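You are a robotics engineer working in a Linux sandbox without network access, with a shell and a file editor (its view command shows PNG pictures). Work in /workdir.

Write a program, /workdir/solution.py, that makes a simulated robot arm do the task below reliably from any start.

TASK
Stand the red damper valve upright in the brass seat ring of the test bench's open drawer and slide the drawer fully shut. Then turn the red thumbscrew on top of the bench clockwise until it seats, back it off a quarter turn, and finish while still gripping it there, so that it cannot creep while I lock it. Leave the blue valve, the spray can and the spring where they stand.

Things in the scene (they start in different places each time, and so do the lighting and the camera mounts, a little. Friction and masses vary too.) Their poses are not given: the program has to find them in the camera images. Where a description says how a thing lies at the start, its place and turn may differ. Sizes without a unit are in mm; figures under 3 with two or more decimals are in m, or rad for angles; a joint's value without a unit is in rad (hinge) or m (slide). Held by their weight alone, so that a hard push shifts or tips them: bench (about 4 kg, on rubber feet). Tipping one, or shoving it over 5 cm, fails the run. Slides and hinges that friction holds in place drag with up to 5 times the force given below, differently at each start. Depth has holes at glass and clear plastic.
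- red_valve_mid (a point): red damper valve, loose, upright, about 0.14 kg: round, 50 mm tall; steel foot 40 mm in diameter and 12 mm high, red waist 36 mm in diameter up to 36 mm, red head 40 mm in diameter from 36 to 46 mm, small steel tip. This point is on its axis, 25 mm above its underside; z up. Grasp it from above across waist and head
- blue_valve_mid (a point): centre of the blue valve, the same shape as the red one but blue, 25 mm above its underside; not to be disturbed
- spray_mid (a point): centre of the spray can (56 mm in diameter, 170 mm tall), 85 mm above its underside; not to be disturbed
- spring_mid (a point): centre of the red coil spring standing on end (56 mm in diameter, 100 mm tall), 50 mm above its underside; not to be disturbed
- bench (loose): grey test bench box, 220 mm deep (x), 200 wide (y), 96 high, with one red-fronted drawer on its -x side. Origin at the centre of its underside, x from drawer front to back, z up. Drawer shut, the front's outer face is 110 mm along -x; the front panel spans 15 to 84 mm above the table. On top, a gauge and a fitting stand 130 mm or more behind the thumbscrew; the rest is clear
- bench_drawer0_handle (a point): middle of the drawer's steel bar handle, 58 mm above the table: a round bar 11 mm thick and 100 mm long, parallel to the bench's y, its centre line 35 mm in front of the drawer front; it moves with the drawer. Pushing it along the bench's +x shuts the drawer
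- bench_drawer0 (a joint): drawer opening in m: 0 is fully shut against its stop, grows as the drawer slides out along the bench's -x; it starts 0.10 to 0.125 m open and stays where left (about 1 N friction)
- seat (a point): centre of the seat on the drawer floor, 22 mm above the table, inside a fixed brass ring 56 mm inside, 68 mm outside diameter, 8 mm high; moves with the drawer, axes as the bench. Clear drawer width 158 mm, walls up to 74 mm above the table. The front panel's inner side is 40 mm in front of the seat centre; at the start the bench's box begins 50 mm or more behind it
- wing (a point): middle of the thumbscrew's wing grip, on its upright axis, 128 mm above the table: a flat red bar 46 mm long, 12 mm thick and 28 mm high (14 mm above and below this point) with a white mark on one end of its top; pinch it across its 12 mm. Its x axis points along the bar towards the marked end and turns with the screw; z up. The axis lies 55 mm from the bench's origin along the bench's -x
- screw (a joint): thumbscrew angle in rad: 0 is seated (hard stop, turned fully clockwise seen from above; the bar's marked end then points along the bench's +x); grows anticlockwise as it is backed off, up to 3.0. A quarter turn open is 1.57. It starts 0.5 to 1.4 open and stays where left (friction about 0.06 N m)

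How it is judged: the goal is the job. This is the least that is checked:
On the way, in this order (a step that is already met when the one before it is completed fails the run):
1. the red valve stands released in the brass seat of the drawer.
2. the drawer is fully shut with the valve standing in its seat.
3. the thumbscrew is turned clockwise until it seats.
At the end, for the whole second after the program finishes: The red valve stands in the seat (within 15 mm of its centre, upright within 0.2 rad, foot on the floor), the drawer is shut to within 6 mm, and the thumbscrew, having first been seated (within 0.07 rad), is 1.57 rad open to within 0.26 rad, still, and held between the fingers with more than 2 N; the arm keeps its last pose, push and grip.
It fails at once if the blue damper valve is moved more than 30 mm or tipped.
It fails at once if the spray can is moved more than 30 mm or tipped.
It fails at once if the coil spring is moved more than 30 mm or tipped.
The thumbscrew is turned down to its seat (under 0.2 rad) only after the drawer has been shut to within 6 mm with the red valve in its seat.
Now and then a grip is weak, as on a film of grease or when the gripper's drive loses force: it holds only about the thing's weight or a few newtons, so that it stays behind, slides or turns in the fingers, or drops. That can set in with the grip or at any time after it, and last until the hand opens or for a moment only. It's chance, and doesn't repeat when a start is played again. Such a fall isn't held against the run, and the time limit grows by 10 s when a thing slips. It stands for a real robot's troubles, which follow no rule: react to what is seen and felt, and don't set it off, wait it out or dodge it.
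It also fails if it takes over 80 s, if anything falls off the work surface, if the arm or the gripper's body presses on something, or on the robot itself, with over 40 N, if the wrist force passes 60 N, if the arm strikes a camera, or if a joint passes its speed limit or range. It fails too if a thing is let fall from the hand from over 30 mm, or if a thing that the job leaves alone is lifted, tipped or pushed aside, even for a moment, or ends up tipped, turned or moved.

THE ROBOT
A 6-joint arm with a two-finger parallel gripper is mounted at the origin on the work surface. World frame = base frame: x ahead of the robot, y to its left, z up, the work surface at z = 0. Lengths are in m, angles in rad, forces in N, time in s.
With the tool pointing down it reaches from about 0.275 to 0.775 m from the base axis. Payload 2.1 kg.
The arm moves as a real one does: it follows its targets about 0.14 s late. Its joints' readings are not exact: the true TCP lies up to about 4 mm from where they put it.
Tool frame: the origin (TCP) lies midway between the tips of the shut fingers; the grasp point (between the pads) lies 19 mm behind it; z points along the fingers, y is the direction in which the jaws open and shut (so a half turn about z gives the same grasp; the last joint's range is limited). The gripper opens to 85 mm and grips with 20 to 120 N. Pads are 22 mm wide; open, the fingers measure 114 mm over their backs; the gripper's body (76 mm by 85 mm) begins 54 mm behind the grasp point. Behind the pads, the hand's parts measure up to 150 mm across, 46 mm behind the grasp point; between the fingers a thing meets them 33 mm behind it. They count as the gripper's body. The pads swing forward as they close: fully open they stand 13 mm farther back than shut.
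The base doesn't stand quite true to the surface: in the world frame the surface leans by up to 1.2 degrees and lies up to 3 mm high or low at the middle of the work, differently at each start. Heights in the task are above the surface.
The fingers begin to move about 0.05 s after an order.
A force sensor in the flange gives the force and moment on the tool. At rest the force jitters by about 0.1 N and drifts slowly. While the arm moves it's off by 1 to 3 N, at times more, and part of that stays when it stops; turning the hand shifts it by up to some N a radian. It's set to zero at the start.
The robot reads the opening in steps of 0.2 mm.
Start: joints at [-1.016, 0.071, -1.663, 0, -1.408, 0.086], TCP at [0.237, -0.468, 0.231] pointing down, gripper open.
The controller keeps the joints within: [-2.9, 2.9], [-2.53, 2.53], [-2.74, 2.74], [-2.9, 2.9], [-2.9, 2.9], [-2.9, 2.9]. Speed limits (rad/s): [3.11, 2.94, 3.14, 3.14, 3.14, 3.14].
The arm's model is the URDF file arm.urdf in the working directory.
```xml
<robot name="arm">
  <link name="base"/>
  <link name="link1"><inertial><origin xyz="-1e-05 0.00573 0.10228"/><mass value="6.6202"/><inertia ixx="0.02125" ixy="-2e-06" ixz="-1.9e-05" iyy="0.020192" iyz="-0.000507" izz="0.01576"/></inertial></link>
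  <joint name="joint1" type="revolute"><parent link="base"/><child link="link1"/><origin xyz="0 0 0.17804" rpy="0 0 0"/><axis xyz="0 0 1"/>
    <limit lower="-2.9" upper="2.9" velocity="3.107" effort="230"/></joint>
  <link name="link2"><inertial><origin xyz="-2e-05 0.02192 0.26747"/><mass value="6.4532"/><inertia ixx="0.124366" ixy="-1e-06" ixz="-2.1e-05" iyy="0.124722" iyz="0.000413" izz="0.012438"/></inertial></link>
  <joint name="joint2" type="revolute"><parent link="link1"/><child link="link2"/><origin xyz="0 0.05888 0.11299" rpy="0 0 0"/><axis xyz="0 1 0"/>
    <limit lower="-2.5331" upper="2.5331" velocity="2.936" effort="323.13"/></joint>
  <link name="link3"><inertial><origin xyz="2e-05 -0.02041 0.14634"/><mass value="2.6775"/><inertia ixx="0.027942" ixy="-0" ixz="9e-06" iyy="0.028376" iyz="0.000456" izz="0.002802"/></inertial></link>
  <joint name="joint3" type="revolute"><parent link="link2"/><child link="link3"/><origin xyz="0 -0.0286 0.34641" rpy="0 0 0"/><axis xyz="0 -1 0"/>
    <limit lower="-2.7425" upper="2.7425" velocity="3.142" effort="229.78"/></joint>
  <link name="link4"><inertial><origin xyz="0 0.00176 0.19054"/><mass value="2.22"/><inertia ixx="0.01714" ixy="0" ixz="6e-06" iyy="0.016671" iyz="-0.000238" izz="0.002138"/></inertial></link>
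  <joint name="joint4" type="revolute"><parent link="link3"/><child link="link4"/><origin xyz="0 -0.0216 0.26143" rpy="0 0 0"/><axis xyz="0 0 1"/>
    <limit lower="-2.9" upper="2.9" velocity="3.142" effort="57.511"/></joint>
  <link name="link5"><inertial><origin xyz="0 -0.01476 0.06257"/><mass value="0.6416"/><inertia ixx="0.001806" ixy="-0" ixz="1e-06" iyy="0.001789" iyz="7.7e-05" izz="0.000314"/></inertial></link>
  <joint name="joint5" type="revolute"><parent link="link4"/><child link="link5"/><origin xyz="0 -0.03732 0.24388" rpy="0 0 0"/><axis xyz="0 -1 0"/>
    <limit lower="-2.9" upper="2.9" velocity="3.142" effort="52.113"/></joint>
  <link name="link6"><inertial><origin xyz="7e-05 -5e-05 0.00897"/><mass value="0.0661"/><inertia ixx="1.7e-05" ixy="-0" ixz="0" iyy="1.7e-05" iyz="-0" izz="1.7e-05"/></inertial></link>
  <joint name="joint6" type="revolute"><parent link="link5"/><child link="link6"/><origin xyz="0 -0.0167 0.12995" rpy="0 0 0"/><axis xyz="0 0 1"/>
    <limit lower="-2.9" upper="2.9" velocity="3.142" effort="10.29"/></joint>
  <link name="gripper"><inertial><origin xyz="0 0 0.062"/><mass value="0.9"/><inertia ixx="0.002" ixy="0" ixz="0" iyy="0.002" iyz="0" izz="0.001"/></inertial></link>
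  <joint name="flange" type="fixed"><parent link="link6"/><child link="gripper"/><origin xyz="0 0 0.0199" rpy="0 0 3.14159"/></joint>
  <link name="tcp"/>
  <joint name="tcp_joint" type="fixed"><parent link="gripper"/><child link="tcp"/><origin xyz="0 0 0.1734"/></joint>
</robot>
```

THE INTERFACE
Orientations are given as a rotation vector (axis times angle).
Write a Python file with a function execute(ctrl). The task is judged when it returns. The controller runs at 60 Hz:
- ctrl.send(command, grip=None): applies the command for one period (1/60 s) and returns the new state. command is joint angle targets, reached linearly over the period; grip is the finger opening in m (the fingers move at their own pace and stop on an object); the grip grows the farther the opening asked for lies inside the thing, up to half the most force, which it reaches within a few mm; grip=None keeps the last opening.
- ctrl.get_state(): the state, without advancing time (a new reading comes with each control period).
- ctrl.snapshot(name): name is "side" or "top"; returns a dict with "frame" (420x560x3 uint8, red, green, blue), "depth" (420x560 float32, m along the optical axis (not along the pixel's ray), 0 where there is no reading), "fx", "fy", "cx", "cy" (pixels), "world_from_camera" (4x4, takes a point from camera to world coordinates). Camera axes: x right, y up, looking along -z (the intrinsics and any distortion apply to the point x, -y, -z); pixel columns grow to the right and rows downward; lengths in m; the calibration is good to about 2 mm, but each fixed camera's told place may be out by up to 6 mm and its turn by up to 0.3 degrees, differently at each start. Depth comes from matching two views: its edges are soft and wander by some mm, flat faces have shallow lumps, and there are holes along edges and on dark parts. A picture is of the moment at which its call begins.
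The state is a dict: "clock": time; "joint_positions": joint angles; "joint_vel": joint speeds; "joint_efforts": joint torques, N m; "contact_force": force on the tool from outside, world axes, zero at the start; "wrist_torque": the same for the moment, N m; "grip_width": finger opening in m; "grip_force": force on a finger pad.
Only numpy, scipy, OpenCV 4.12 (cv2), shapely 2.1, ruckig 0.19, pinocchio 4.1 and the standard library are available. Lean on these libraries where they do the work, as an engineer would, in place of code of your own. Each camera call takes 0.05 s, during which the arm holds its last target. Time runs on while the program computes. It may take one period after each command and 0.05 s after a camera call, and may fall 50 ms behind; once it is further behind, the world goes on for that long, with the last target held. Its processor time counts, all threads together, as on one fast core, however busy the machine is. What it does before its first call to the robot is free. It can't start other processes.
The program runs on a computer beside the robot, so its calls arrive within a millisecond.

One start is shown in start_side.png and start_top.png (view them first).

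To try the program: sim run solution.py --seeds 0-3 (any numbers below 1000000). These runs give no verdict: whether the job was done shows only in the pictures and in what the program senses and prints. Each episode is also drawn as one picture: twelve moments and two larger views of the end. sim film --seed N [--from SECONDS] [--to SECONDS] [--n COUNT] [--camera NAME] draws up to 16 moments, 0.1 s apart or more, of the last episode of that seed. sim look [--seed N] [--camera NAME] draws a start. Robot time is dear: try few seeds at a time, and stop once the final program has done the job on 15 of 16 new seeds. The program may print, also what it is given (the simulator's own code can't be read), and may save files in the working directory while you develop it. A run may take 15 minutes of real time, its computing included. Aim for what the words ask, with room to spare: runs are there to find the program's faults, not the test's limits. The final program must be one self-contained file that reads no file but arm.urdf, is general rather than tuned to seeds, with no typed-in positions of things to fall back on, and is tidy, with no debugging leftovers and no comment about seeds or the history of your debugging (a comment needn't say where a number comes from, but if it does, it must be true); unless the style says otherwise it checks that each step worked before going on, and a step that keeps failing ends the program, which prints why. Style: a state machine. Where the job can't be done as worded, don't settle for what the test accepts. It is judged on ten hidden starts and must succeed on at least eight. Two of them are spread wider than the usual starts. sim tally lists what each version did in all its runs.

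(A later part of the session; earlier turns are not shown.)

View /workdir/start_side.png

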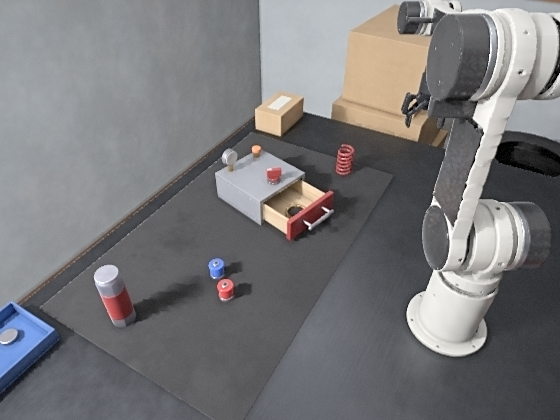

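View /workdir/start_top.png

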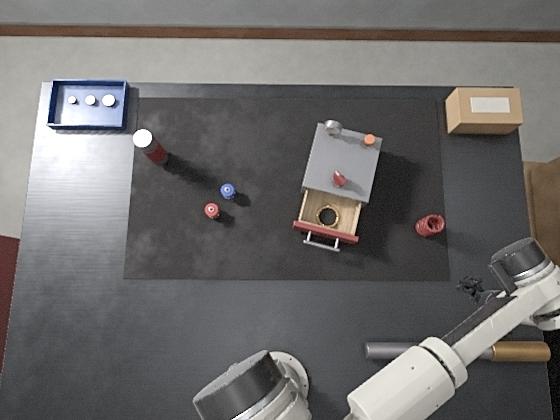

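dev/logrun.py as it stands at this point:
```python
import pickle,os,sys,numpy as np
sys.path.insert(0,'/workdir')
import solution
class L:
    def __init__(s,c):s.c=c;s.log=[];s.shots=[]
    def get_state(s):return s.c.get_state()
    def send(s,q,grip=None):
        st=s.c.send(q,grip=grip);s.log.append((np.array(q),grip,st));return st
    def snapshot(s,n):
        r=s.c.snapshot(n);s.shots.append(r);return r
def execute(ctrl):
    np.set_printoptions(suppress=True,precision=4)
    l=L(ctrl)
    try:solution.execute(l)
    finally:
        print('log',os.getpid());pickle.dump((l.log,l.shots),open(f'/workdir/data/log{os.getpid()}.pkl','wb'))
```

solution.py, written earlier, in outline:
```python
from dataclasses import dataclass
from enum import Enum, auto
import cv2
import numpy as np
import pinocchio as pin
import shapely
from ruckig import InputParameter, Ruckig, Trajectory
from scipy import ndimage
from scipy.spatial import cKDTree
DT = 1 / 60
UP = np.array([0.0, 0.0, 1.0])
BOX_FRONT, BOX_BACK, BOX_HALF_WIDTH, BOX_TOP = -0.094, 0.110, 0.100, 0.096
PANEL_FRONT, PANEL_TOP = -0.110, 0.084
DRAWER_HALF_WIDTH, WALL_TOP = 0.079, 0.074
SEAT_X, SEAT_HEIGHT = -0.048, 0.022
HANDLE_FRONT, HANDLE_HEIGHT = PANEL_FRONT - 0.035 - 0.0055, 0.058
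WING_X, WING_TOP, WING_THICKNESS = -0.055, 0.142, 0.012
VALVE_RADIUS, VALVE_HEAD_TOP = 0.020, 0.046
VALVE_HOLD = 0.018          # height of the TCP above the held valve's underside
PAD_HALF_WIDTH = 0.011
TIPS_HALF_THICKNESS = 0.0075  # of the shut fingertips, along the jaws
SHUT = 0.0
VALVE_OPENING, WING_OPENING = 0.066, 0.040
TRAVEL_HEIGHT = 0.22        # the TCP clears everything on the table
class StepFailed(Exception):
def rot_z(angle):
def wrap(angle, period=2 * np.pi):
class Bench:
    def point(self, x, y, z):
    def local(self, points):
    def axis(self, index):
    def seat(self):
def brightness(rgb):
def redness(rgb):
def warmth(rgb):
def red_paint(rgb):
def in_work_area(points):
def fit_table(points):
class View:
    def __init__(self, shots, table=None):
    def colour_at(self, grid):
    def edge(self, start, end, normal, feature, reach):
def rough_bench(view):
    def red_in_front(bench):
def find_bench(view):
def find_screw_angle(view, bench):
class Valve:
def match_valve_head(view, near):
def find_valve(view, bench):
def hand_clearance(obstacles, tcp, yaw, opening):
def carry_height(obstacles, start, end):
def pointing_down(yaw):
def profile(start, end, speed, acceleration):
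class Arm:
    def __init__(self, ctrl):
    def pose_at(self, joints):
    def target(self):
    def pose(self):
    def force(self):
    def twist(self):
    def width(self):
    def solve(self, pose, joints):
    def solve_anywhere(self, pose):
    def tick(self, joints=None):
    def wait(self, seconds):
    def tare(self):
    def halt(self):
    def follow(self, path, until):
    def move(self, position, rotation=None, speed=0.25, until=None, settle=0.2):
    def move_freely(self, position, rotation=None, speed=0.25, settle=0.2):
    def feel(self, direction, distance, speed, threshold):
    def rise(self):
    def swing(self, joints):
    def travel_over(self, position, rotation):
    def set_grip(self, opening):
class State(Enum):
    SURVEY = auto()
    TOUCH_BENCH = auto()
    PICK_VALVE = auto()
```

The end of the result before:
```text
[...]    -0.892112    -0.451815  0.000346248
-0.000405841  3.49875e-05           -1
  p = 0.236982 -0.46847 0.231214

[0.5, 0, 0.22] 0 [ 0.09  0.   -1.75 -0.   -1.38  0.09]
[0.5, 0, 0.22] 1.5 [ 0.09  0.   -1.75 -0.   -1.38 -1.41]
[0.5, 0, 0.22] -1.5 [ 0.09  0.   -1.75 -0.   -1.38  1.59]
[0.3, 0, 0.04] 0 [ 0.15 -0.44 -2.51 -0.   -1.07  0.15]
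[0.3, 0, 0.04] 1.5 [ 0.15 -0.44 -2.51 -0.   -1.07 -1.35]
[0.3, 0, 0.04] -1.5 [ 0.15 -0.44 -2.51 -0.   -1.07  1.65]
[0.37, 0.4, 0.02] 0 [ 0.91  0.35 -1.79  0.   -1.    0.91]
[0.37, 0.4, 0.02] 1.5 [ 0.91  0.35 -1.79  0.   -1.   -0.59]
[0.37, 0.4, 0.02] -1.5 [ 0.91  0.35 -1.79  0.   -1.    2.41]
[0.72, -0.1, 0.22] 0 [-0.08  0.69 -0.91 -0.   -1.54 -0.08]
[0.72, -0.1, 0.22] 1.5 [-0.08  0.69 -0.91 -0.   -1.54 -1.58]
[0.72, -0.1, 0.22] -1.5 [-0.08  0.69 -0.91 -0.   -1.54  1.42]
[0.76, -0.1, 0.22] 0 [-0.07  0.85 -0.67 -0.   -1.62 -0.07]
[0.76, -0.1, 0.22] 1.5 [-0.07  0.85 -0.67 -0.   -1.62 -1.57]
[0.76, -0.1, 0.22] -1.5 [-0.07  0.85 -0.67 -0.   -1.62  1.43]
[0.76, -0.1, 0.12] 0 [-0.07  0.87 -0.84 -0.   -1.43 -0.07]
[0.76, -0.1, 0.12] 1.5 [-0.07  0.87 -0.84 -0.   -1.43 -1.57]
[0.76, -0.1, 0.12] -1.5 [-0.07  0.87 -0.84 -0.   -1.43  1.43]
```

```bash
cd /workdir; time sim run dev/logrun.py --seeds 1
```

```text
seed 1: ran (41.83 s)
  peaks (forces smoothed over 0.04 s; joint_speed as a share of its limit): {'wrist_N': 21.68, 'joint_speed': 0.51}
  printed:
      0.0 s  SURVEY
    Bench(origin=array([ 0.642 , -0.1186,  0.    ]), yaw=np.float64(0.22606687958916383), opening=np.float64(0.10900000000000011)) Valve(base=array([0.4843, 0.1254, 0.    ]), upright=np.True_)
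      0.0 s  TOUCH_BENCH
    touch 1.7120742033264609
    touch -1.2387402807075842
    touch -14.798351157041035
    other wall [-0.1338 -0.0616  0.0642]
     11.3 s  PICK_VALVE
    turn 0.0 1.0
     15.4 s  PLACE_VALVE
    carry 0.13969920270796496
    placed [ 0.489  -0.1538  0.0419] 0.0019126183006241727
     20.4 s  CHECK_VALVE
    Bench(origin=array([ 0.642, -0.119,  0.   ]), yaw=np.float64(0.22917399480147826), opening=np.float64(0.10900000000000011)) Valve(base=array([ 0.4921, -0.1513,  0.022 ]), upright=np.True_) [0.0037 0.0026 0.    ]
     22.4 s  SHUT_DRAWER
    shut 0.001388459318591922
     28.7 s  CHECK_DRAWER
    Bench(origin=array([ 0.6411, -0.1193,  0.    ]), yaw=np.float64(0.22899293429010664), opening=np.float64(0.0005000000000000143))
     30.7 s  GRIP_SCREW
    grip 0.010763 [-0.0558  0.0004  0.119 ] [-4.1613  0.9812  5.7974] 0.9650276324535347
     34.7 s  SEAT_SCREW
    seated -0.018523484279369784 0.652638443934119 0.010763
     37.5 s  BACK_OFF
    end 0.010763 [-0.0551 -0.0003  0.119 ] [ 3.7685 -1.3551 -2.9962] 58.650586009025574
     40.5 s  Done
    log 4586
seed 1 drawn, picture: /workdir/pics/film_13_1.png
1 run

real	0m55.073s
user	0m0.047s
sys	0m0.005s
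```

View /workdir/pics/film_13_1.png

```bash
cd /workdir; cat > dev/plot.py <<'E'
import sys,pickle,numpy as np,cv2,pinocchio as pin
log,shots=pickle.load(open(f'data/log{sys.argv[1]}.pkl','rb'))
t0,t1=(float(sys.argv[2]),float(sys.argv[3])) if len(sys.argv)>2 else (0,99)
m=pin.buildModelFromUrdf('arm.urdf');d=m.createData();f=m.getFrameId('tcp')
def fk(q):pin.framesForwardKinematics(m,d,np.array(q));return d.oMf[f].translation.copy()
log=[l for l in log if t0<=l[2]['clock']<=t1]
t=np.array([l[2]['clock'] for l in log]);G=lambda k:np.array([l[2][k] for l in log]).reshape(len(t),-1)
P=np.array([fk(l[2]['joint_positions']) for l in log]);C=np.array([fk(l[0]) for l in log])
pl=[('force',G('contact_force')),('torque',G('wrist_torque')),('z mm',P[:,2:]*1e3),('cmd-act mm',np.clip((C-P)*1e3,-6,6)),('width,gripforce',np.c_[G('grip_width')*1e3,G('grip_force')])]
W,H=1700,270;out=[]
for n,Y in pl:
    im=np.full((H,W,3),255,np.uint8);lo,hi=Y.min(),Y.max()+1e-9
    X=lambda t_:(60+(t_-t[0])/(t[-1]-t[0])*(W-70))
    for v in np.linspace(lo,hi,7):
        y=int(H-15-(v-lo)/(hi-lo)*(H-30));cv2.line(im,(60,y),(W,y),(225,)*3);cv2.putText(im,'%.2f'%v,(0,y+4),0,.4,(0,0,0))
    for s in np.arange(np.ceil(t[0]),t[-1],1):cv2.line(im,(int(X(s)),0),(int(X(s)),H),(225,)*3);cv2.putText(im,'%d'%s,(int(X(s)),H-2),0,.4,(0,0,0))
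    for k in range(Y.shape[1]):cv2.polylines(im,[np.int32(np.c_[X(t),H-15-(Y[:,k]-lo)/(hi-lo)*(H-30)])],False,[(0,0,220),(0,150,0),(220,0,0)][k])
    cv2.putText(im,n,(70,14),0,.5,(0,0,0));out.append(im)
cv2.imwrite('pics/plot.png',np.vstack(out))
E
python3 dev/plot.py 4586
```

View /workdir/pics/plot.png

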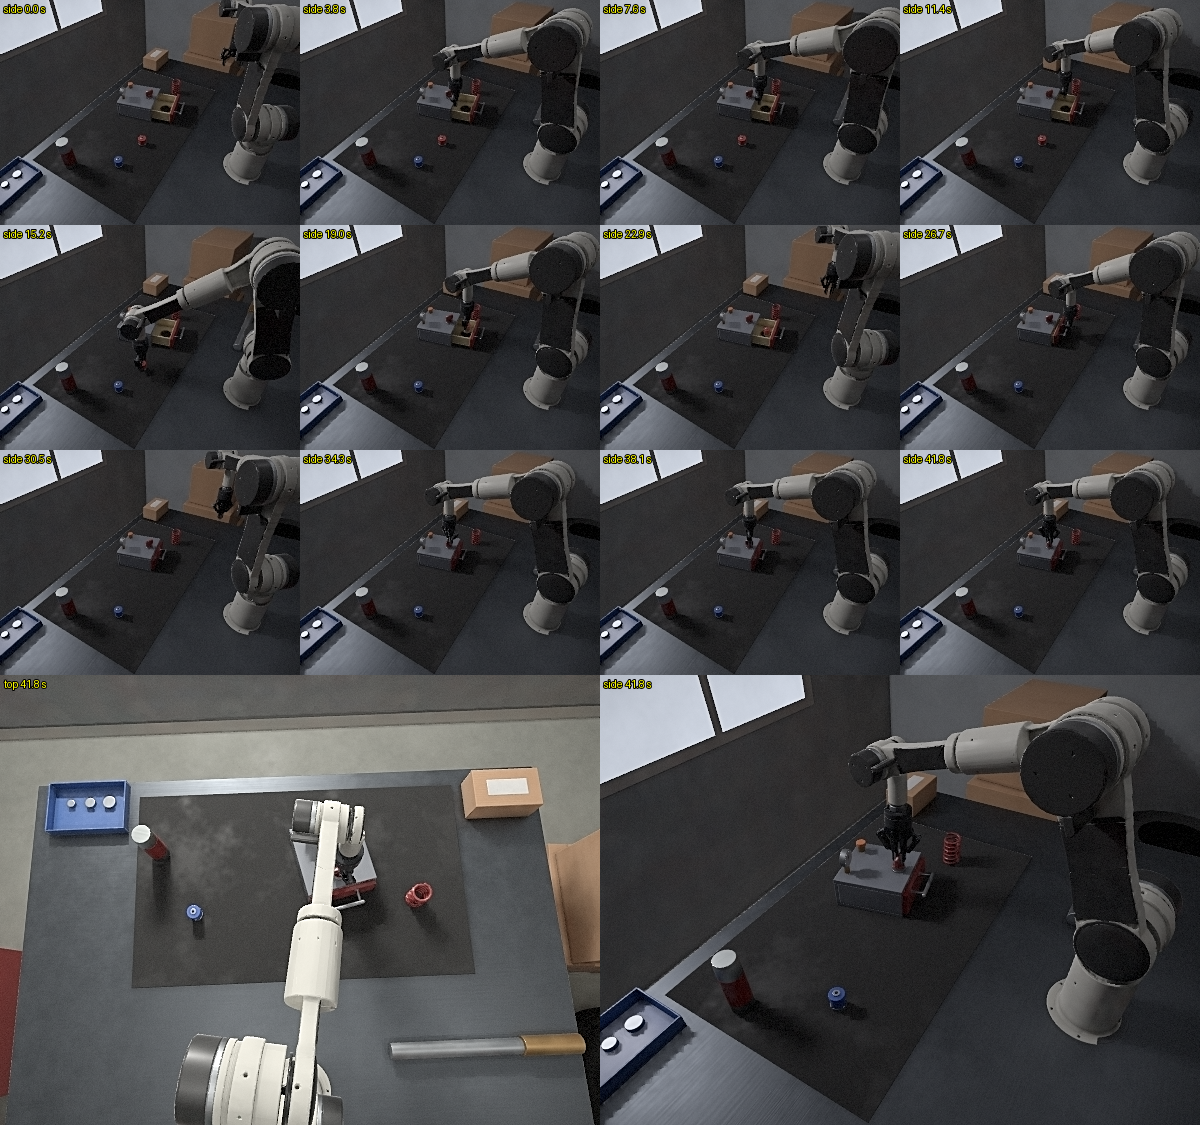

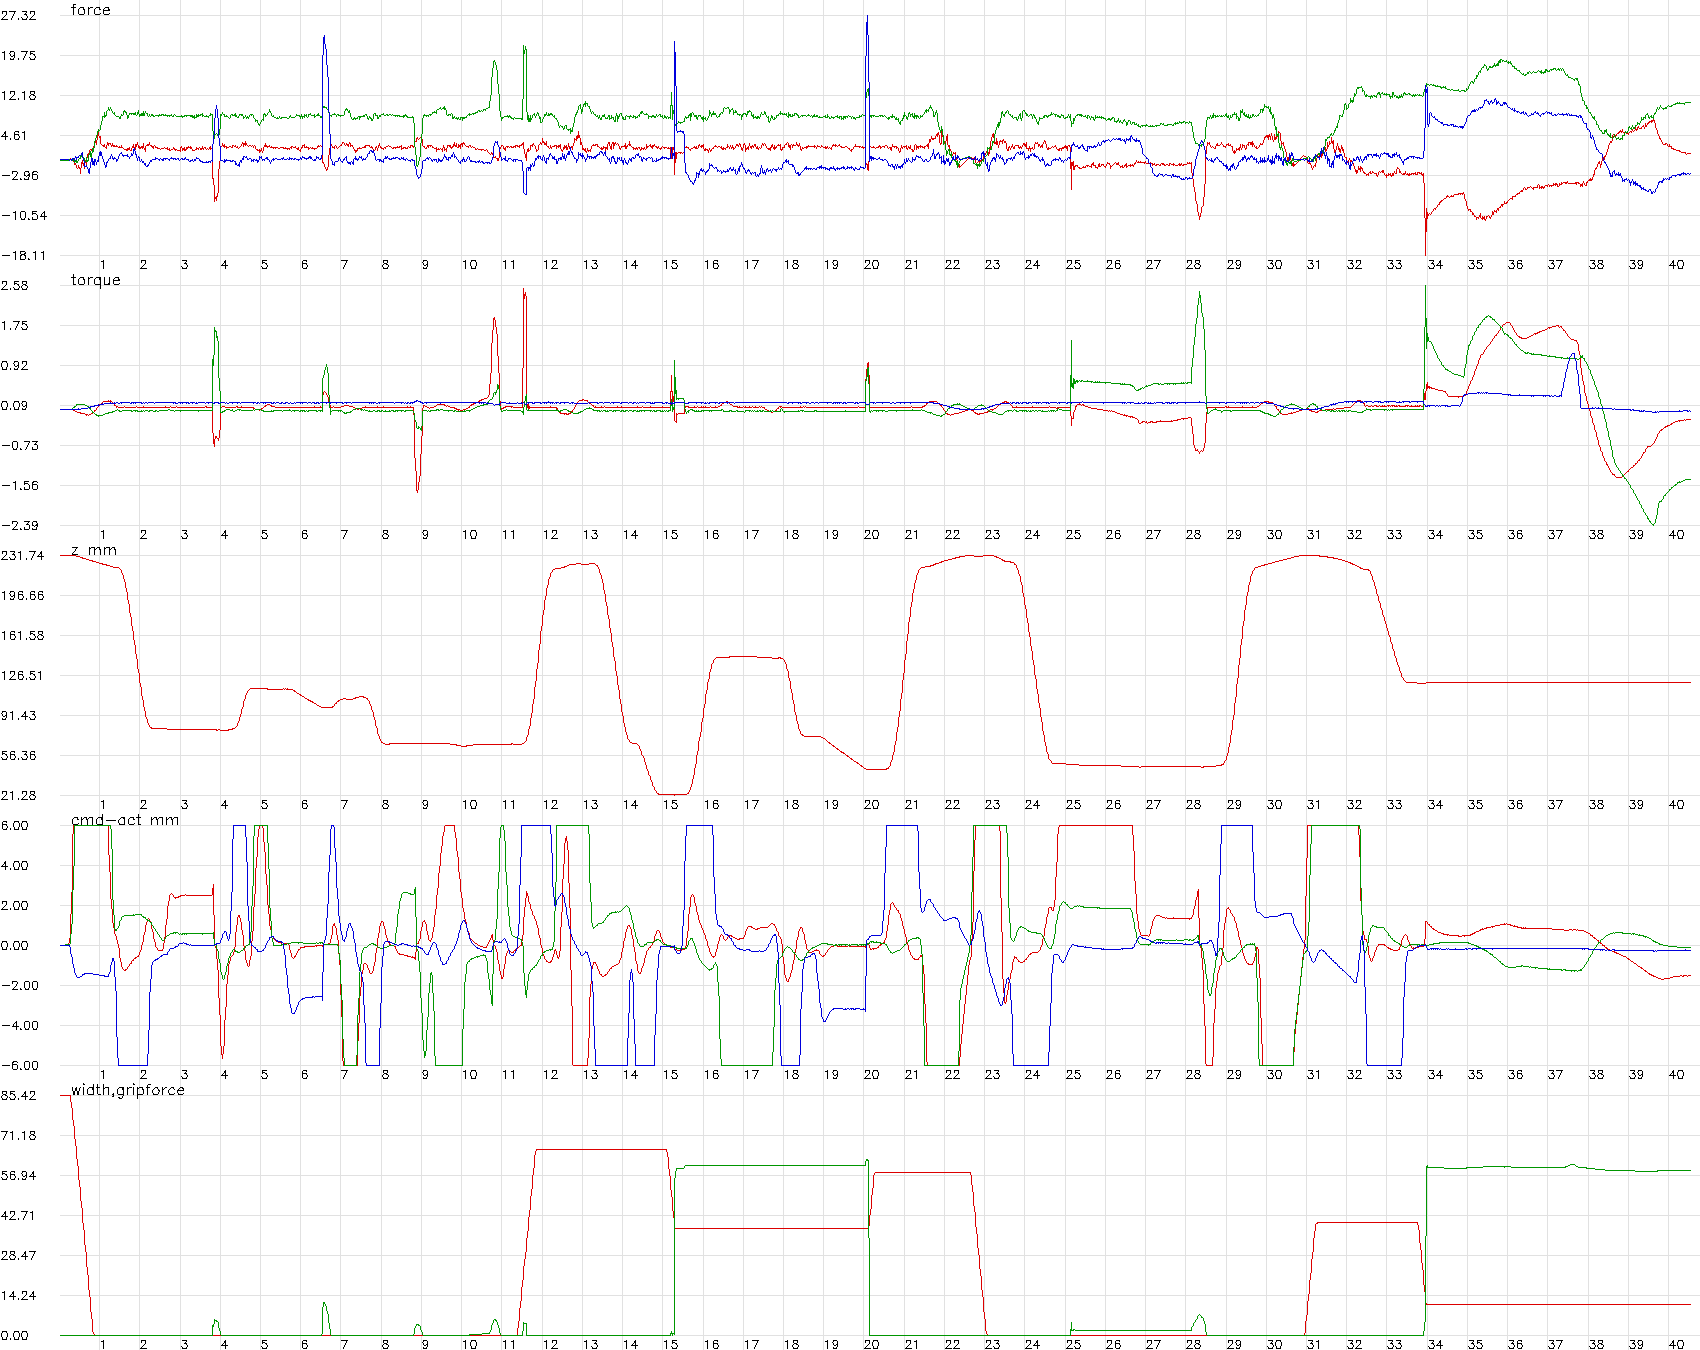

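```bash
cd /workdir; cat > dev/tr.py <<'E'
import sys,pickle,numpy as np,pinocchio as pin
sys.path.insert(0,'.');import solution as S
np.set_printoptions(suppress=True,precision=2,linewidth=200,floatmode='fixed')
log,shots=pickle.load(open(f'data/log{sys.argv[1]}.pkl','rb'))
V=S.View(shots[:4]);b=S.find_bench(V)
m=pin.buildModelFromUrdf('arm.urdf');d=m.createData();f=m.getFrameId('tcp')
def fk(q):pin.framesForwardKinematics(m,d,np.array(q));return V.table.inverse()*d.oMf[f]
for a in sys.argv[2:]:
  t0,t1,k=map(float,a.split(','));print()
  for q,g,s in [l for l in log if t0<=l[2]['clock']<=t1][::int(k)]:
    p=fk(s['joint_positions']);c=fk(q);R=S.rot_z(b.yaw)
    print('%.2f'%s['clock'],b.local(p.translation)*1e3,b.local(c.translation)*1e3,'yaw %.3f'%(np.arctan2(p.rotation[1,0],p.rotation[0,0])-b.yaw),s['contact_force']@R,s['wrist_torque']@R,'w %.1f gf %.1f'%(s['grip_width']*1e3,s['grip_force']))
E
python3 dev/tr.py 4586 6.4,6.8,1 8.6,9.1,2 9.8,10.9,3 15.05,15.4,1 19.9,20.15,1 33.7,40.5,10
```

```text

6.40 [-88.30  69.91 100.15] [-88.29  70.00  97.56] yaw -0.000 [3.92 7.70 0.51] [ 0.04 -0.04  0.13] w 0.0 gf 0.0
6.42 [-88.31  69.92  99.80] [-88.29  70.00  97.23] yaw -0.000 [4.08 7.59 0.35] [ 0.04 -0.04  0.14] w 0.0 gf 0.0
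6.43 [-88.31  69.92  99.48] [-88.29  70.00  96.89] yaw -0.000 [4.49 7.94 0.37] [ 0.04 -0.03  0.14] w 0.0 gf 0.0
6.45 [-88.31  69.91  99.14] [-88.29  70.00  96.56] yaw -0.000 [4.25 7.46 0.10] [ 0.03 -0.04  0.13] w 0.0 gf 0.0
6.47 [-88.31  69.91  98.81] [-88.29  70.00  96.23] yaw -0.000 [ 4.25  7.51 -0.08] [ 0.04 -0.04  0.13] w 0.0 gf 0.0
6.48 [-88.31  69.91  98.47] [-88.29  70.00  95.89] yaw -0.000 [ 4.44  7.28 -0.11] [ 0.03 -0.04  0.14] w 0.0 gf 0.0
6.50 [-88.31  69.92  98.13] [-88.29  70.00  95.56] yaw -0.000 [4.35 7.12 0.11] [ 0.04 -0.04  0.13] w 0.0 gf 0.0
6.52 [-88.32  69.92  97.80] [-88.29  70.00  95.23] yaw -0.000 [4.10 7.20 0.25] [ 0.04 -0.04  0.14] w 0.0 gf 0.0
6.53 [-88.32  69.91  97.47] [-88.29  70.00  94.89] yaw -0.000 [4.26 7.69 1.44] [ 0.03 -0.04  0.14] w 0.0 gf 0.9
6.55 [-88.30  69.90  97.33] [-88.29  70.00  94.56] yaw -0.000 [ 1.61  9.30 16.62] [0.40 0.55 0.14] w 0.0 gf 8.1
6.57 [-88.30  69.89  97.24] [-88.30  69.90  97.33] yaw -0.000 [ 1.57  9.87 22.79] [0.48 0.58 0.14] w 0.0 gf 11.4
6.58 [-88.32  69.89  97.20] [-88.30  69.90  97.33] yaw -0.000 [ 1.11  9.85 23.47] [0.52 0.64 0.14] w 0.0 gf 11.6
6.60 [-88.31  69.90  97.22] [-88.30  69.91  97.39] yaw -0.000 [ 1.14 10.06 22.38] [0.53 0.66 0.14] w 0.0 gf 11.1
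6.62 [-88.31  69.89  97.22] [-88.29  69.91  97.53] yaw -0.000 [ 0.52  9.97 21.63] [0.53 0.74 0.14] w 0.0 gf 10.7
6.63 [-88.32  69.90  97.22] [-88.29  69.91  97.82] yaw -0.000 [ 0.31 10.08 20.14] [0.53 0.80 0.14] w 0.0 gf 10.0
6.65 [-88.29  69.89  97.26] [-88.29  69.92  98.29] yaw -0.000 [ 0.08 10.03 18.66] [0.52 0.83 0.13] w 0.0 gf 9.2
6.67 [-88.29  69.90  97.27] [-88.29  69.92  98.93] yaw -0.000 [ 0.31  9.69 17.13] [0.47 0.76 0.14] w 0.0 gf 8.3
6.68 [-88.30  69.90  97.31] [-88.29  69.93  99.70] yaw -0.000 [ 1.16  9.28 13.98] [0.39 0.58 0.14] w 0.0 gf 7.0
6.70 [-88.31  69.90  97.33] [-88.29  69.94 100.56] yaw -0.000 [ 2.13  8.70 10.94] [0.29 0.38 0.15] w 0.0 gf 5.4
6.72 [-88.32  69.91  97.38] [-88.29  69.95 101.45] yaw -0.000 [3.37 8.07 7.00] [0.16 0.14 0.14] w 0.0 gf 3.5
6.73 [-88.33  69.91  97.47] [-88.29  69.97 102.34] yaw -0.000 [4.55 7.47 2.79] [ 0.04 -0.11  0.13] w 0.0 gf 1.3
6.75 [-88.41  69.93  97.54] [-88.29  69.98 103.17] yaw -0.000 [4.77 7.50 0.11] [ 0.03 -0.07  0.14] w 0.0 gf 0.0
6.77 [-88.56  69.98  97.72] [-88.29  69.98 103.90] yaw -0.000 [4.48 7.26 0.02] [ 0.03 -0.05  0.14] w 0.0 gf 0.0
6.78 [-88.81  70.04  97.96] [-88.29  69.99 104.48] yaw -0.000 [ 4.10  7.68 -0.40] [ 0.04 -0.03  0.15] w 0.0 gf 0.0
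6.80 [-89.02  70.11  98.31] [-88.29  70.00 104.87] yaw -0.000 [ 4.14  7.78 -1.04] [ 0.04 -0.03  0.15] w 0.0 gf 0.0

8.60 [-132.38   51.91   65.22] [-132.29   54.61   65.24] yaw -0.000 [ 3.91  7.77 -0.23] [ 0.03 -0.04  0.14] w 0.0 gf 0.0
8.63 [-132.36   52.60   65.24] [-132.29   55.27   65.24] yaw -0.000 [3.87 7.55 0.14] [ 0.04 -0.04  0.13] w 0.0 gf 0.0
8.67 [-132.33   53.28   65.26] [-132.29   55.94   65.24] yaw -0.000 [ 3.78  7.41 -0.08] [ 0.04 -0.04  0.14] w 0.0 gf 0.0
8.70 [-132.30   53.97   65.29] [-132.29   56.61   65.24] yaw -0.000 [ 3.95  7.18 -0.19] [ 0.04 -0.04  0.13] w 0.0 gf 0.0
8.73 [-132.29   54.66   65.30] [-132.29   57.27   65.24] yaw -0.000 [ 4.34  7.11 -0.35] [ 0.03 -0.03  0.13] w 0.0 gf 0.0
8.77 [-132.28   55.34   65.31] [-132.29   57.94   65.24] yaw 0.000 [ 4.41  7.15 -0.09] [ 0.03 -0.04  0.14] w 0.0 gf 0.0
8.80 [-132.27   56.02   65.30] [-132.29   58.61   65.24] yaw 0.000 [ 4.02  7.24 -0.24] [ 0.04 -0.04  0.14] w 0.0 gf 0.0
8.83 [-132.25   56.53   65.31] [-132.29   59.27   65.24] yaw 0.000 [ 3.64  2.47 -0.90] [-0.86  0.00  0.16] w -0.0 gf 2.1
8.87 [-132.20   56.70   65.39] [-132.21   56.64   65.35] yaw 0.000 [ 3.32 -0.63 -1.99] [-1.42  0.04  0.17] w -0.0 gf 3.2
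8.90 [-132.21   56.81   65.41] [-132.21   56.58   65.35] yaw 0.001 [ 3.69 -2.17 -3.08] [-1.76 -0.00  0.18] w -0.0 gf 3.9
8.93 [-132.22   56.74   65.46] [-132.21   56.14   65.34] yaw 0.001 [ 3.49 -1.40 -3.55] [-1.58  0.01  0.17] w -0.0 gf 3.3
8.97 [-132.24   56.69   65.44] [-132.22   55.03   65.33] yaw 0.001 [ 4.14 -0.21 -3.25] [-1.37 -0.08  0.16] w -0.0 gf 2.9
9.00 [-132.30   56.52   65.45] [-132.24   53.40   65.30] yaw 0.001 [ 5.08  2.63 -2.44] [-0.84 -0.24  0.14] w -0.0 gf 1.7
9.03 [-132.34   56.20   65.48] [-132.26   51.62   65.28] yaw 0.002 [ 4.27  6.59 -0.46] [-0.05 -0.06  0.14] w -0.0 gf 0.2
9.07 [-132.25   55.68   65.52] [-132.27   50.05   65.26] yaw 0.002 [ 4.08  7.80 -0.16] [ 0.07 -0.03  0.14] w -0.0 gf 0.0
9.10 [-132.14   54.70   65.62] [-132.28   49.07   65.24] yaw 0.002 [ 3.87  7.54 -0.14] [ 0.06 -0.04  0.14] w 0.0 gf 0.0

9.80 [-131.97  -29.47   65.22] [-132.29  -59.08   65.24] yaw -0.001 [4.03 7.08 1.33] [ 0.02 -0.04  0.15] w 0.0 gf 0.0
9.85 [-132.10  -41.46   65.08] [-132.29  -66.99   65.24] yaw -0.002 [4.03 7.10 0.46] [ 0.01 -0.03  0.14] w 0.0 gf 0.0
9.90 [-132.34  -52.33   64.81] [-132.29  -72.41   65.24] yaw -0.003 [ 3.90  6.90 -0.10] [-0.01 -0.03  0.14] w 0.0 gf 0.0
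9.95 [-132.64  -61.37   64.46] [-132.29  -75.33   65.24] yaw -0.004 [ 4.17  6.81 -0.55] [-0.02 -0.03  0.14] w 0.0 gf 0.0
10.00 [-132.97  -68.12   64.13] [-132.29  -76.24   65.24] yaw -0.004 [ 4.67  7.01 -0.25] [-0.03 -0.03  0.14] w 0.0 gf 0.0
10.05 [-133.14  -72.36   63.97] [-132.29  -76.30   65.24] yaw -0.004 [4.86 7.03 0.38] [-0.02 -0.04  0.14] w 0.0 gf 0.0
10.10 [-133.11  -74.47   64.07] [-132.29  -76.30   65.24] yaw -0.003 [ 4.30  7.22 -0.32] [-0.00 -0.03  0.14] w 0.0 gf 0.0
10.15 [-132.85  -75.23   64.46] [-132.29  -76.30   65.24] yaw -0.002 [4.27 7.46 0.20] [ 0.02 -0.03  0.14] w 0.0 gf 0.0
10.20 [-132.51  -75.46   64.89] [-132.29  -76.30   65.24] yaw -0.000 [4.47 7.51 0.07] [ 0.04 -0.04  0.15] w 0.0 gf 0.0
10.25 [-132.38  -75.56   65.09] [-132.29  -76.30   65.24] yaw 0.000 [ 4.08  7.80 -0.41] [ 0.10 -0.01  0.13] w -0.0 gf 0.1
10.30 [-132.29  -75.62   65.23] [-132.29  -76.30   65.24] yaw 0.001 [ 4.09  7.93 -0.41] [ 0.12 -0.01  0.14] w -0.0 gf 0.2
10.35 [-132.23  -75.69   65.31] [-132.29  -76.30   65.24] yaw 0.001 [ 3.73  8.04 -0.36] [0.14 0.01 0.14] w -0.0 gf 0.2
10.40 [-132.17  -75.73   65.40] [-132.29  -76.30   65.24] yaw 0.001 [ 3.98  8.42 -0.50] [0.16 0.02 0.14] w -0.0 gf 0.3
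10.45 [-132.13  -75.76   65.44] [-132.29  -76.30   65.24] yaw 0.001 [ 3.93  8.57 -0.37] [0.19 0.02 0.13] w -0.0 gf 0.3
10.50 [-132.09  -75.80   65.49] [-132.29  -76.30   65.24] yaw 0.001 [ 3.75  8.59 -0.46] [0.21 0.04 0.14] w -0.0 gf 0.3
10.55 [-132.06  -75.84   65.54] [-132.29  -76.30   65.24] yaw 0.001 [ 3.93  8.69 -0.58] [0.22 0.04 0.13] w -0.0 gf 0.4
10.60 [-132.06  -75.85   65.54] [-132.29  -76.36   65.24] yaw 0.001 [ 3.81  8.71 -0.63] [0.25 0.05 0.14] w -0.0 gf 0.4
10.65 [-132.02  -75.86   65.56] [-132.29  -77.07   65.24] yaw 0.001 [ 3.60  9.00 -0.54] [0.27 0.07 0.13] w -0.0 gf 0.5
10.70 [-132.03  -75.94   65.55] [-132.29  -78.07   65.24] yaw 0.001 [ 3.52 10.02 -0.69] [0.47 0.09 0.12] w -0.0 gf 0.9
10.75 [-132.12  -76.22   65.49] [-132.29  -79.07   65.24] yaw 0.001 [ 4.55 14.20 -0.45] [ 1.22 -0.07  0.12] w -0.0 gf 2.9
10.80 [-132.14  -76.43   65.37] [-132.13  -76.32   65.46] yaw 0.001 [ 4.51 18.01  2.02] [ 1.92 -0.11  0.10] w -0.0 gf 5.2
10.85 [-132.13  -76.41   65.28] [-132.13  -75.83   65.46] yaw 0.001 [ 4.65 17.61  3.47] [ 1.79 -0.10  0.11] w -0.0 gf 5.3
10.90 [-132.06  -76.29   65.32] [-132.13  -73.85   65.46] yaw 0.001 [ 3.12 14.88  3.08] [1.34 0.22 0.09] w -0.0 gf 4.0

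15.05 [-97.34 258.31  19.31] [-97.28 258.32  19.24] yaw -0.000 [3.81 7.60 0.16] [ 0.04 -0.04  0.13] w 66.0 gf 0.0
15.07 [-97.30 258.30  19.32] [-97.28 258.32  19.24] yaw -0.000 [4.00 7.40 0.33] [ 0.04 -0.04  0.14] w 66.0 gf 0.0
15.08 [-97.27 258.31  19.32] [-97.28 258.32  19.24] yaw -0.000 [3.93 7.12 0.19] [ 0.04 -0.04  0.13] w 66.0 gf 0.0
15.10 [-97.25 258.32  19.31] [-97.28 258.32  19.24] yaw -0.000 [3.90 6.95 0.31] [ 0.04 -0.04  0.14] w 66.0 gf 0.0
15.12 [-97.22 258.32  19.32] [-97.28 258.32  19.24] yaw 0.000 [3.81 7.38 0.10] [ 0.04 -0.04  0.13] w 64.6 gf 0.0
15.13 [-97.22 258.33  19.32] [-97.28 258.32  19.24] yaw -0.000 [3.99 7.22 0.14] [ 0.03 -0.05  0.13] w 62.5 gf 0.0
15.15 [-97.21 258.33  19.31] [-97.28 258.32  19.24] yaw 0.000 [ 3.81  7.09 -0.05] [ 0.04 -0.04  0.13] w 60.2 gf 0.0
15.17 [-97.20 258.33  19.32] [-97.28 258.32  19.24] yaw 0.000 [3.77 7.25 0.16] [ 0.04 -0.04  0.13] w 57.7 gf 0.0
15.18 [-97.21 258.33  19.31] [-97.28 258.32  19.24] yaw -0.000 [3.87 7.16 0.07] [ 0.03 -0.03  0.14] w 55.4 gf 0.0
15.20 [-97.18 258.32  19.32] [-97.28 258.32  19.24] yaw -0.000 [3.99 7.09 0.09] [ 0.04 -0.03  0.14] w 52.9 gf 0.0
15.22 [-97.16 258.39  19.33] [-97.28 258.32  19.24] yaw -0.000 [ 3.06 12.35  2.17] [0.73 0.04 0.10] w 50.4 gf 1.2
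15.23 [-97.18 258.40  19.30] [-97.28 258.32  19.24] yaw -0.000 [3.97 6.89 0.23] [ 0.00 -0.05  0.14] w 47.9 gf 0.0
15.25 [-97.18 258.44  19.30] [-97.28 258.32  19.24] yaw -0.000 [3.57 9.65 1.02] [0.38 0.01 0.12] w 45.3 gf 0.7
15.27 [-97.17 258.43  19.31] [-97.28 258.32  19.24] yaw -0.000 [4.03 7.92 1.14] [ 0.18 -0.05  0.13] w 42.8 gf 0.4
15.28 [-97.22 258.45  19.27] [-97.28 258.32  19.24] yaw -0.000 [3.64 7.85 0.14] [ 0.15 -0.01  0.13] w 40.3 gf 0.3
15.30 [-97.11 258.40  19.45] [-97.28 258.32  19.24] yaw -0.000 [-1.36  6.58 22.34] [0.01 1.04 0.14] w 38.2 gf 54.1
15.32 [-97.06 258.41  19.51] [-97.28 258.32  19.24] yaw 0.000 [ 2.65  6.15 18.51] [-0.17  0.37  0.14] w 38.0 gf 57.7
15.33 [-97.05 258.41  19.57] [-97.28 258.32  19.24] yaw -0.000 [1.47 5.78 9.27] [-0.18  0.44  0.15] w 38.0 gf 58.9
15.35 [-97.02 258.43  19.62] [-97.28 258.32  19.24] yaw -0.000 [2.93 6.60 5.72] [-0.03  0.23  0.14] w 38.0 gf 59.4
15.37 [-97.01 258.43  19.65] [-97.28 258.32  19.24] yaw -0.000 [2.56 6.31 5.03] [-0.06  0.25  0.14] w 38.0 gf 59.4
15.38 [-97.01 258.42  19.65] [-97.28 258.32  19.24] yaw 0.000 [2.80 6.50 5.32] [-0.04  0.23  0.14] w 38.0 gf 59.4
15.40 [-97.00 258.43  19.65] [-97.28 258.32  19.24] yaw -0.000 [2.85 6.65 5.25] [-0.03  0.23  0.14] w 38.0 gf 59.4

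19.90 [-155.29  -14.79   46.93] [-155.29  -14.80   43.74] yaw 0.000 [ 4.08  7.52 -1.86] [ 0.03 -0.05  0.13] w 37.8 gf 60.3
19.92 [-155.28  -14.79   46.52] [-155.29  -14.80   43.32] yaw 0.000 [ 4.12  7.32 -1.43] [ 0.03 -0.05  0.14] w 37.8 gf 60.3
19.93 [-155.28  -14.78   46.11] [-155.29  -14.80   42.91] yaw 0.000 [ 3.98  7.32 -1.63] [ 0.03 -0.05  0.14] w 37.8 gf 60.3
19.95 [-155.27  -14.79   45.69] [-155.29  -14.80   42.49] yaw 0.000 [ 4.12  7.49 -1.61] [ 0.04 -0.04  0.14] w 37.8 gf 60.3
19.97 [-155.27  -14.79   45.28] [-155.29  -14.80   42.07] yaw 0.000 [ 4.28  7.67 -1.56] [ 0.04 -0.05  0.14] w 37.8 gf 60.3
19.98 [-155.29  -14.78   44.85] [-155.29  -14.80   41.66] yaw 0.000 [ 3.76  7.61 -1.63] [ 0.03 -0.05  0.14] w 37.8 gf 60.3
20.00 [-155.27  -14.80   44.45] [-155.29  -14.80   41.24] yaw 0.000 [ 4.09  7.60 -1.77] [ 0.03 -0.05  0.14] w 37.8 gf 60.3
20.02 [-155.28  -14.79   44.03] [-155.29  -14.80   40.82] yaw 0.000 [ 3.98  7.50 -1.83] [ 0.04 -0.04  0.14] w 37.8 gf 60.3
20.03 [-155.29  -14.77   43.59] [-155.29  -14.80   40.41] yaw 0.000 [ 3.82  7.43 -1.59] [ 0.03 -0.05  0.14] w 37.8 gf 60.3
20.05 [-155.25  -14.80   43.33] [-155.29  -14.80   39.99] yaw 0.000 [ 2.21 10.62 14.58] [0.58 0.39 0.12] w 37.8 gf 61.6
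20.07 [-155.31  -14.83   43.15] [-155.25  -14.80   43.33] yaw 0.000 [ 1.81 12.10 24.62] [0.88 0.45 0.11] w 37.8 gf 62.3
20.08 [-155.32  -14.84   43.05] [-155.25  -14.80   43.33] yaw 0.000 [ 1.90 12.99 27.32] [1.04 0.49 0.10] w 37.8 gf 62.4
20.10 [-155.30  -14.87   43.03] [-155.25  -14.80   43.33] yaw 0.000 [ 1.28 13.28 24.72] [1.11 0.60 0.10] w 37.8 gf 62.2
20.12 [-155.27  -14.88   43.07] [-155.25  -14.80   43.33] yaw 0.000 [ 1.02 13.55 22.26] [1.15 0.63 0.10] w 37.8 gf 62.0
20.13 [-155.26  -14.89   42.96] [-155.25  -14.80   43.33] yaw 0.000 [ 3.58 10.00  7.16] [0.48 0.08 0.12] w 39.4 gf 7.5
20.15 [-155.18  -14.94   42.89] [-155.25  -14.80   43.33] yaw 0.000 [ 3.76  7.41 -0.45] [ 0.03 -0.04  0.13] w 41.4 gf 0.0

33.70 [-54.18 -15.52 120.40] [-54.31 -15.47 120.24] yaw 0.968 [-0.00 12.61  0.38] [ 0.07 -0.02  0.16] w 40.1 gf 0.0
33.87 [-54.25 -15.49 120.27] [-54.31 -15.47 120.24] yaw 0.968 [ 0.05 12.47  0.09] [ 0.07 -0.02  0.16] w 26.8 gf 0.0
34.03 [-55.54 -15.15 120.44] [-54.52 -15.39 120.24] yaw 0.968 [-6.94 16.20  6.22] [0.80 1.31 0.08] w 10.8 gf 59.5
34.20 [-55.55 -15.15 120.44] [-54.82 -15.24 120.24] yaw 0.968 [-6.07 15.69  7.75] [0.68 1.08 0.07] w 10.8 gf 59.6
34.37 [-55.59 -15.12 120.43] [-55.00 -15.14 120.24] yaw 0.968 [-4.68 15.01  6.86] [0.59 0.83 0.07] w 10.8 gf 59.5
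34.53 [-55.61 -15.09 120.43] [-55.08 -15.10 120.24] yaw 0.968 [-3.92 14.37  6.40] [0.45 0.72 0.07] w 10.8 gf 59.4
34.70 [-55.62 -15.10 120.43] [-55.13 -15.07 120.24] yaw 0.968 [-3.59 14.23  6.39] [0.42 0.65 0.08] w 10.8 gf 59.4
34.87 [-55.62 -15.10 120.44] [-55.14 -15.07 120.24] yaw 0.967 [-3.38 14.23  5.82] [0.42 0.61 0.17] w 10.8 gf 59.3
35.03 [-55.69 -15.02 120.43] [-55.21 -15.04 120.24] yaw 0.930 [-6.38 15.59  8.25] [0.75 1.19 0.32] w 10.8 gf 59.6
35.20 [-56.10 -14.72 120.41] [-55.48 -14.89 120.24] yaw 0.828 [-7.12 17.29  9.03] [1.14 1.39 0.34] w 10.8 gf 59.7
35.37 [-56.55 -14.26 120.41] [-55.83 -14.62 120.24] yaw 0.700 [-7.13 19.56  9.90] [1.52 1.52 0.34] w 10.8 gf 59.8
35.53 [-56.97 -13.70 120.38] [-56.20 -14.26 120.24] yaw 0.567 [-6.60 19.05 10.72] [1.73 1.59 0.34] w 10.8 gf 59.8
35.70 [-57.32 -13.07 120.40] [-56.53 -13.91 120.24] yaw 0.434 [-5.65 19.33 11.47] [1.89 1.42 0.34] w 10.8 gf 59.8
35.87 [-57.58 -12.43 120.40] [-56.79 -13.56 120.24] yaw 0.302 [-4.47 20.26 10.30] [2.06 1.25 0.31] w 10.8 gf 59.8
36.03 [-57.73 -11.88 120.40] [-56.98 -13.21 120.24] yaw 0.199 [-3.54 19.75  9.81] [2.09 1.08 0.30] w 10.8 gf 59.8
36.20 [-57.78 -11.64 120.39] [-57.12 -12.94 120.24] yaw 0.162 [-2.99 18.28  9.16] [1.85 0.95 0.29] w 10.8 gf 59.8
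36.37 [-57.81 -11.57 120.40] [-57.21 -12.77 120.24] yaw 0.147 [-2.25 16.99  8.80] [1.71 0.85 0.28] w 10.8 gf 59.7
36.53 [-57.81 -11.43 120.41] [-57.25 -12.69 120.24] yaw 0.125 [-1.53 17.36  8.35] [1.73 0.79 0.28] w 10.8 gf 59.7
36.70 [-57.83 -11.29 120.40] [-57.28 -12.60 120.24] yaw 0.100 [-1.54 17.21  9.07] [1.78 0.76 0.28] w 10.8 gf 59.7
36.87 [-57.85 -11.17 120.41] [-57.32 -12.50 120.24] yaw 0.075 [-1.26 17.23  8.69] [1.84 0.72 0.28] w 10.8 gf 59.7
37.03 [-57.86 -11.05 120.39] [-57.35 -12.40 120.24] yaw 0.050 [-1.10 17.27  8.71] [1.89 0.70 0.28] w 10.8 gf 59.7
37.20 [-57.87 -10.92 120.41] [-57.38 -12.29 120.24] yaw 0.025 [-0.54 17.64  8.21] [1.92 0.67 0.28] w 10.8 gf 59.7
37.37 [-57.87 -10.78 120.40] [-57.40 -12.17 120.24] yaw 0.001 [-0.62 17.78  8.60] [1.87 0.66 0.41] w 10.8 gf 59.7
37.53 [-57.86 -10.70 120.40] [-57.41 -12.11 120.24] yaw -0.022 [-0.94 16.09  8.48] [1.70 0.70 1.01] w 10.8 gf 60.3
37.70 [-57.85 -10.68 120.41] [-57.41 -12.11 120.24] yaw -0.024 [-1.15 15.84  8.37] [1.63 0.71 0.97] w 10.8 gf 60.1
37.87 [-57.84 -10.81 120.42] [-57.41 -12.11 120.24] yaw 0.036 [-2.20 12.00  7.27] [0.85 0.93 0.03] w 10.8 gf 59.6
38.03 [-57.81 -11.37 120.43] [-57.41 -12.11 120.24] yaw 0.153 [-1.96  9.59  5.40] [0.18 0.81 0.02] w 10.8 gf 59.3
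38.20 [-57.69 -11.98 120.45] [-57.41 -12.12 120.24] yaw 0.285 [0.07 7.30 2.09] [-0.38  0.56  0.02] w 10.8 gf 59.0
38.37 [-57.47 -12.58 120.49] [-57.41 -12.29 120.24] yaw 0.417 [0.93 4.84 0.81] [-0.91  0.20  0.03] w 10.8 gf 58.8
38.53 [-57.23 -13.18 120.50] [-57.34 -12.60 120.24] yaw 0.551 [ 3.73  3.66 -2.16] [-1.33 -0.30  0.02] w 10.8 gf 58.6
38.70 [-56.88 -13.75 120.51] [-57.12 -13.05 120.24] yaw 0.684 [ 5.27  2.69 -2.89] [-1.63 -0.81  0.01] w 10.8 gf 58.6
38.87 [-56.43 -14.27 120.52] [-56.81 -13.57 120.24] yaw 0.817 [ 6.10  3.24 -4.23] [-1.65 -1.01  0.00] w 10.8 gf 58.5
39.03 [-55.91 -14.77 120.53] [-56.50 -14.04 120.24] yaw 0.951 [ 6.27  4.98 -3.94] [-1.57 -1.24  0.00] w 10.8 gf 58.4
39.20 [-55.35 -15.17 120.53] [-56.18 -14.43 120.24] yaw 1.084 [ 6.82  4.97 -4.79] [-1.49 -1.51 -0.03] w 10.8 gf 58.3
39.37 [-54.74 -15.51 120.55] [-55.82 -14.79 120.24] yaw 1.218 [ 7.99  5.91 -5.30] [-1.36 -1.82 -0.03] w 10.8 gf 58.3
39.53 [-54.08 -15.74 120.56] [-55.41 -15.10 120.24] yaw 1.351 [ 8.63  6.22 -5.72] [-1.27 -2.08 -0.05] w 10.8 gf 58.2
39.70 [-53.42 -15.89 120.57] [-54.96 -15.41 120.24] yaw 1.474 [ 7.76  7.63 -5.54] [-1.08 -2.04 -0.05] w 10.8 gf 58.3
39.87 [-53.02 -15.96 120.55] [-54.69 -15.58 120.24] yaw 1.540 [ 4.92  8.57 -3.70] [-0.80 -1.70 -0.04] w 10.8 gf 58.5
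40.03 [-52.92 -15.99 120.55] [-54.55 -15.68 120.24] yaw 1.554 [ 4.90  9.12 -3.48] [-0.69 -1.54 -0.04] w 10.8 gf 58.6
40.20 [-52.91 -16.01 120.53] [-54.47 -15.74 120.24] yaw 1.556 [ 4.10  9.95 -3.05] [-0.59 -1.45 -0.03] w 10.8 gf 58.6
40.37 [-52.89 -16.00 120.53] [-54.43 -15.77 120.24] yaw 1.556 [ 3.54  9.98 -2.86] [-0.54 -1.39 -0.03] w 10.8 gf 58.6
```

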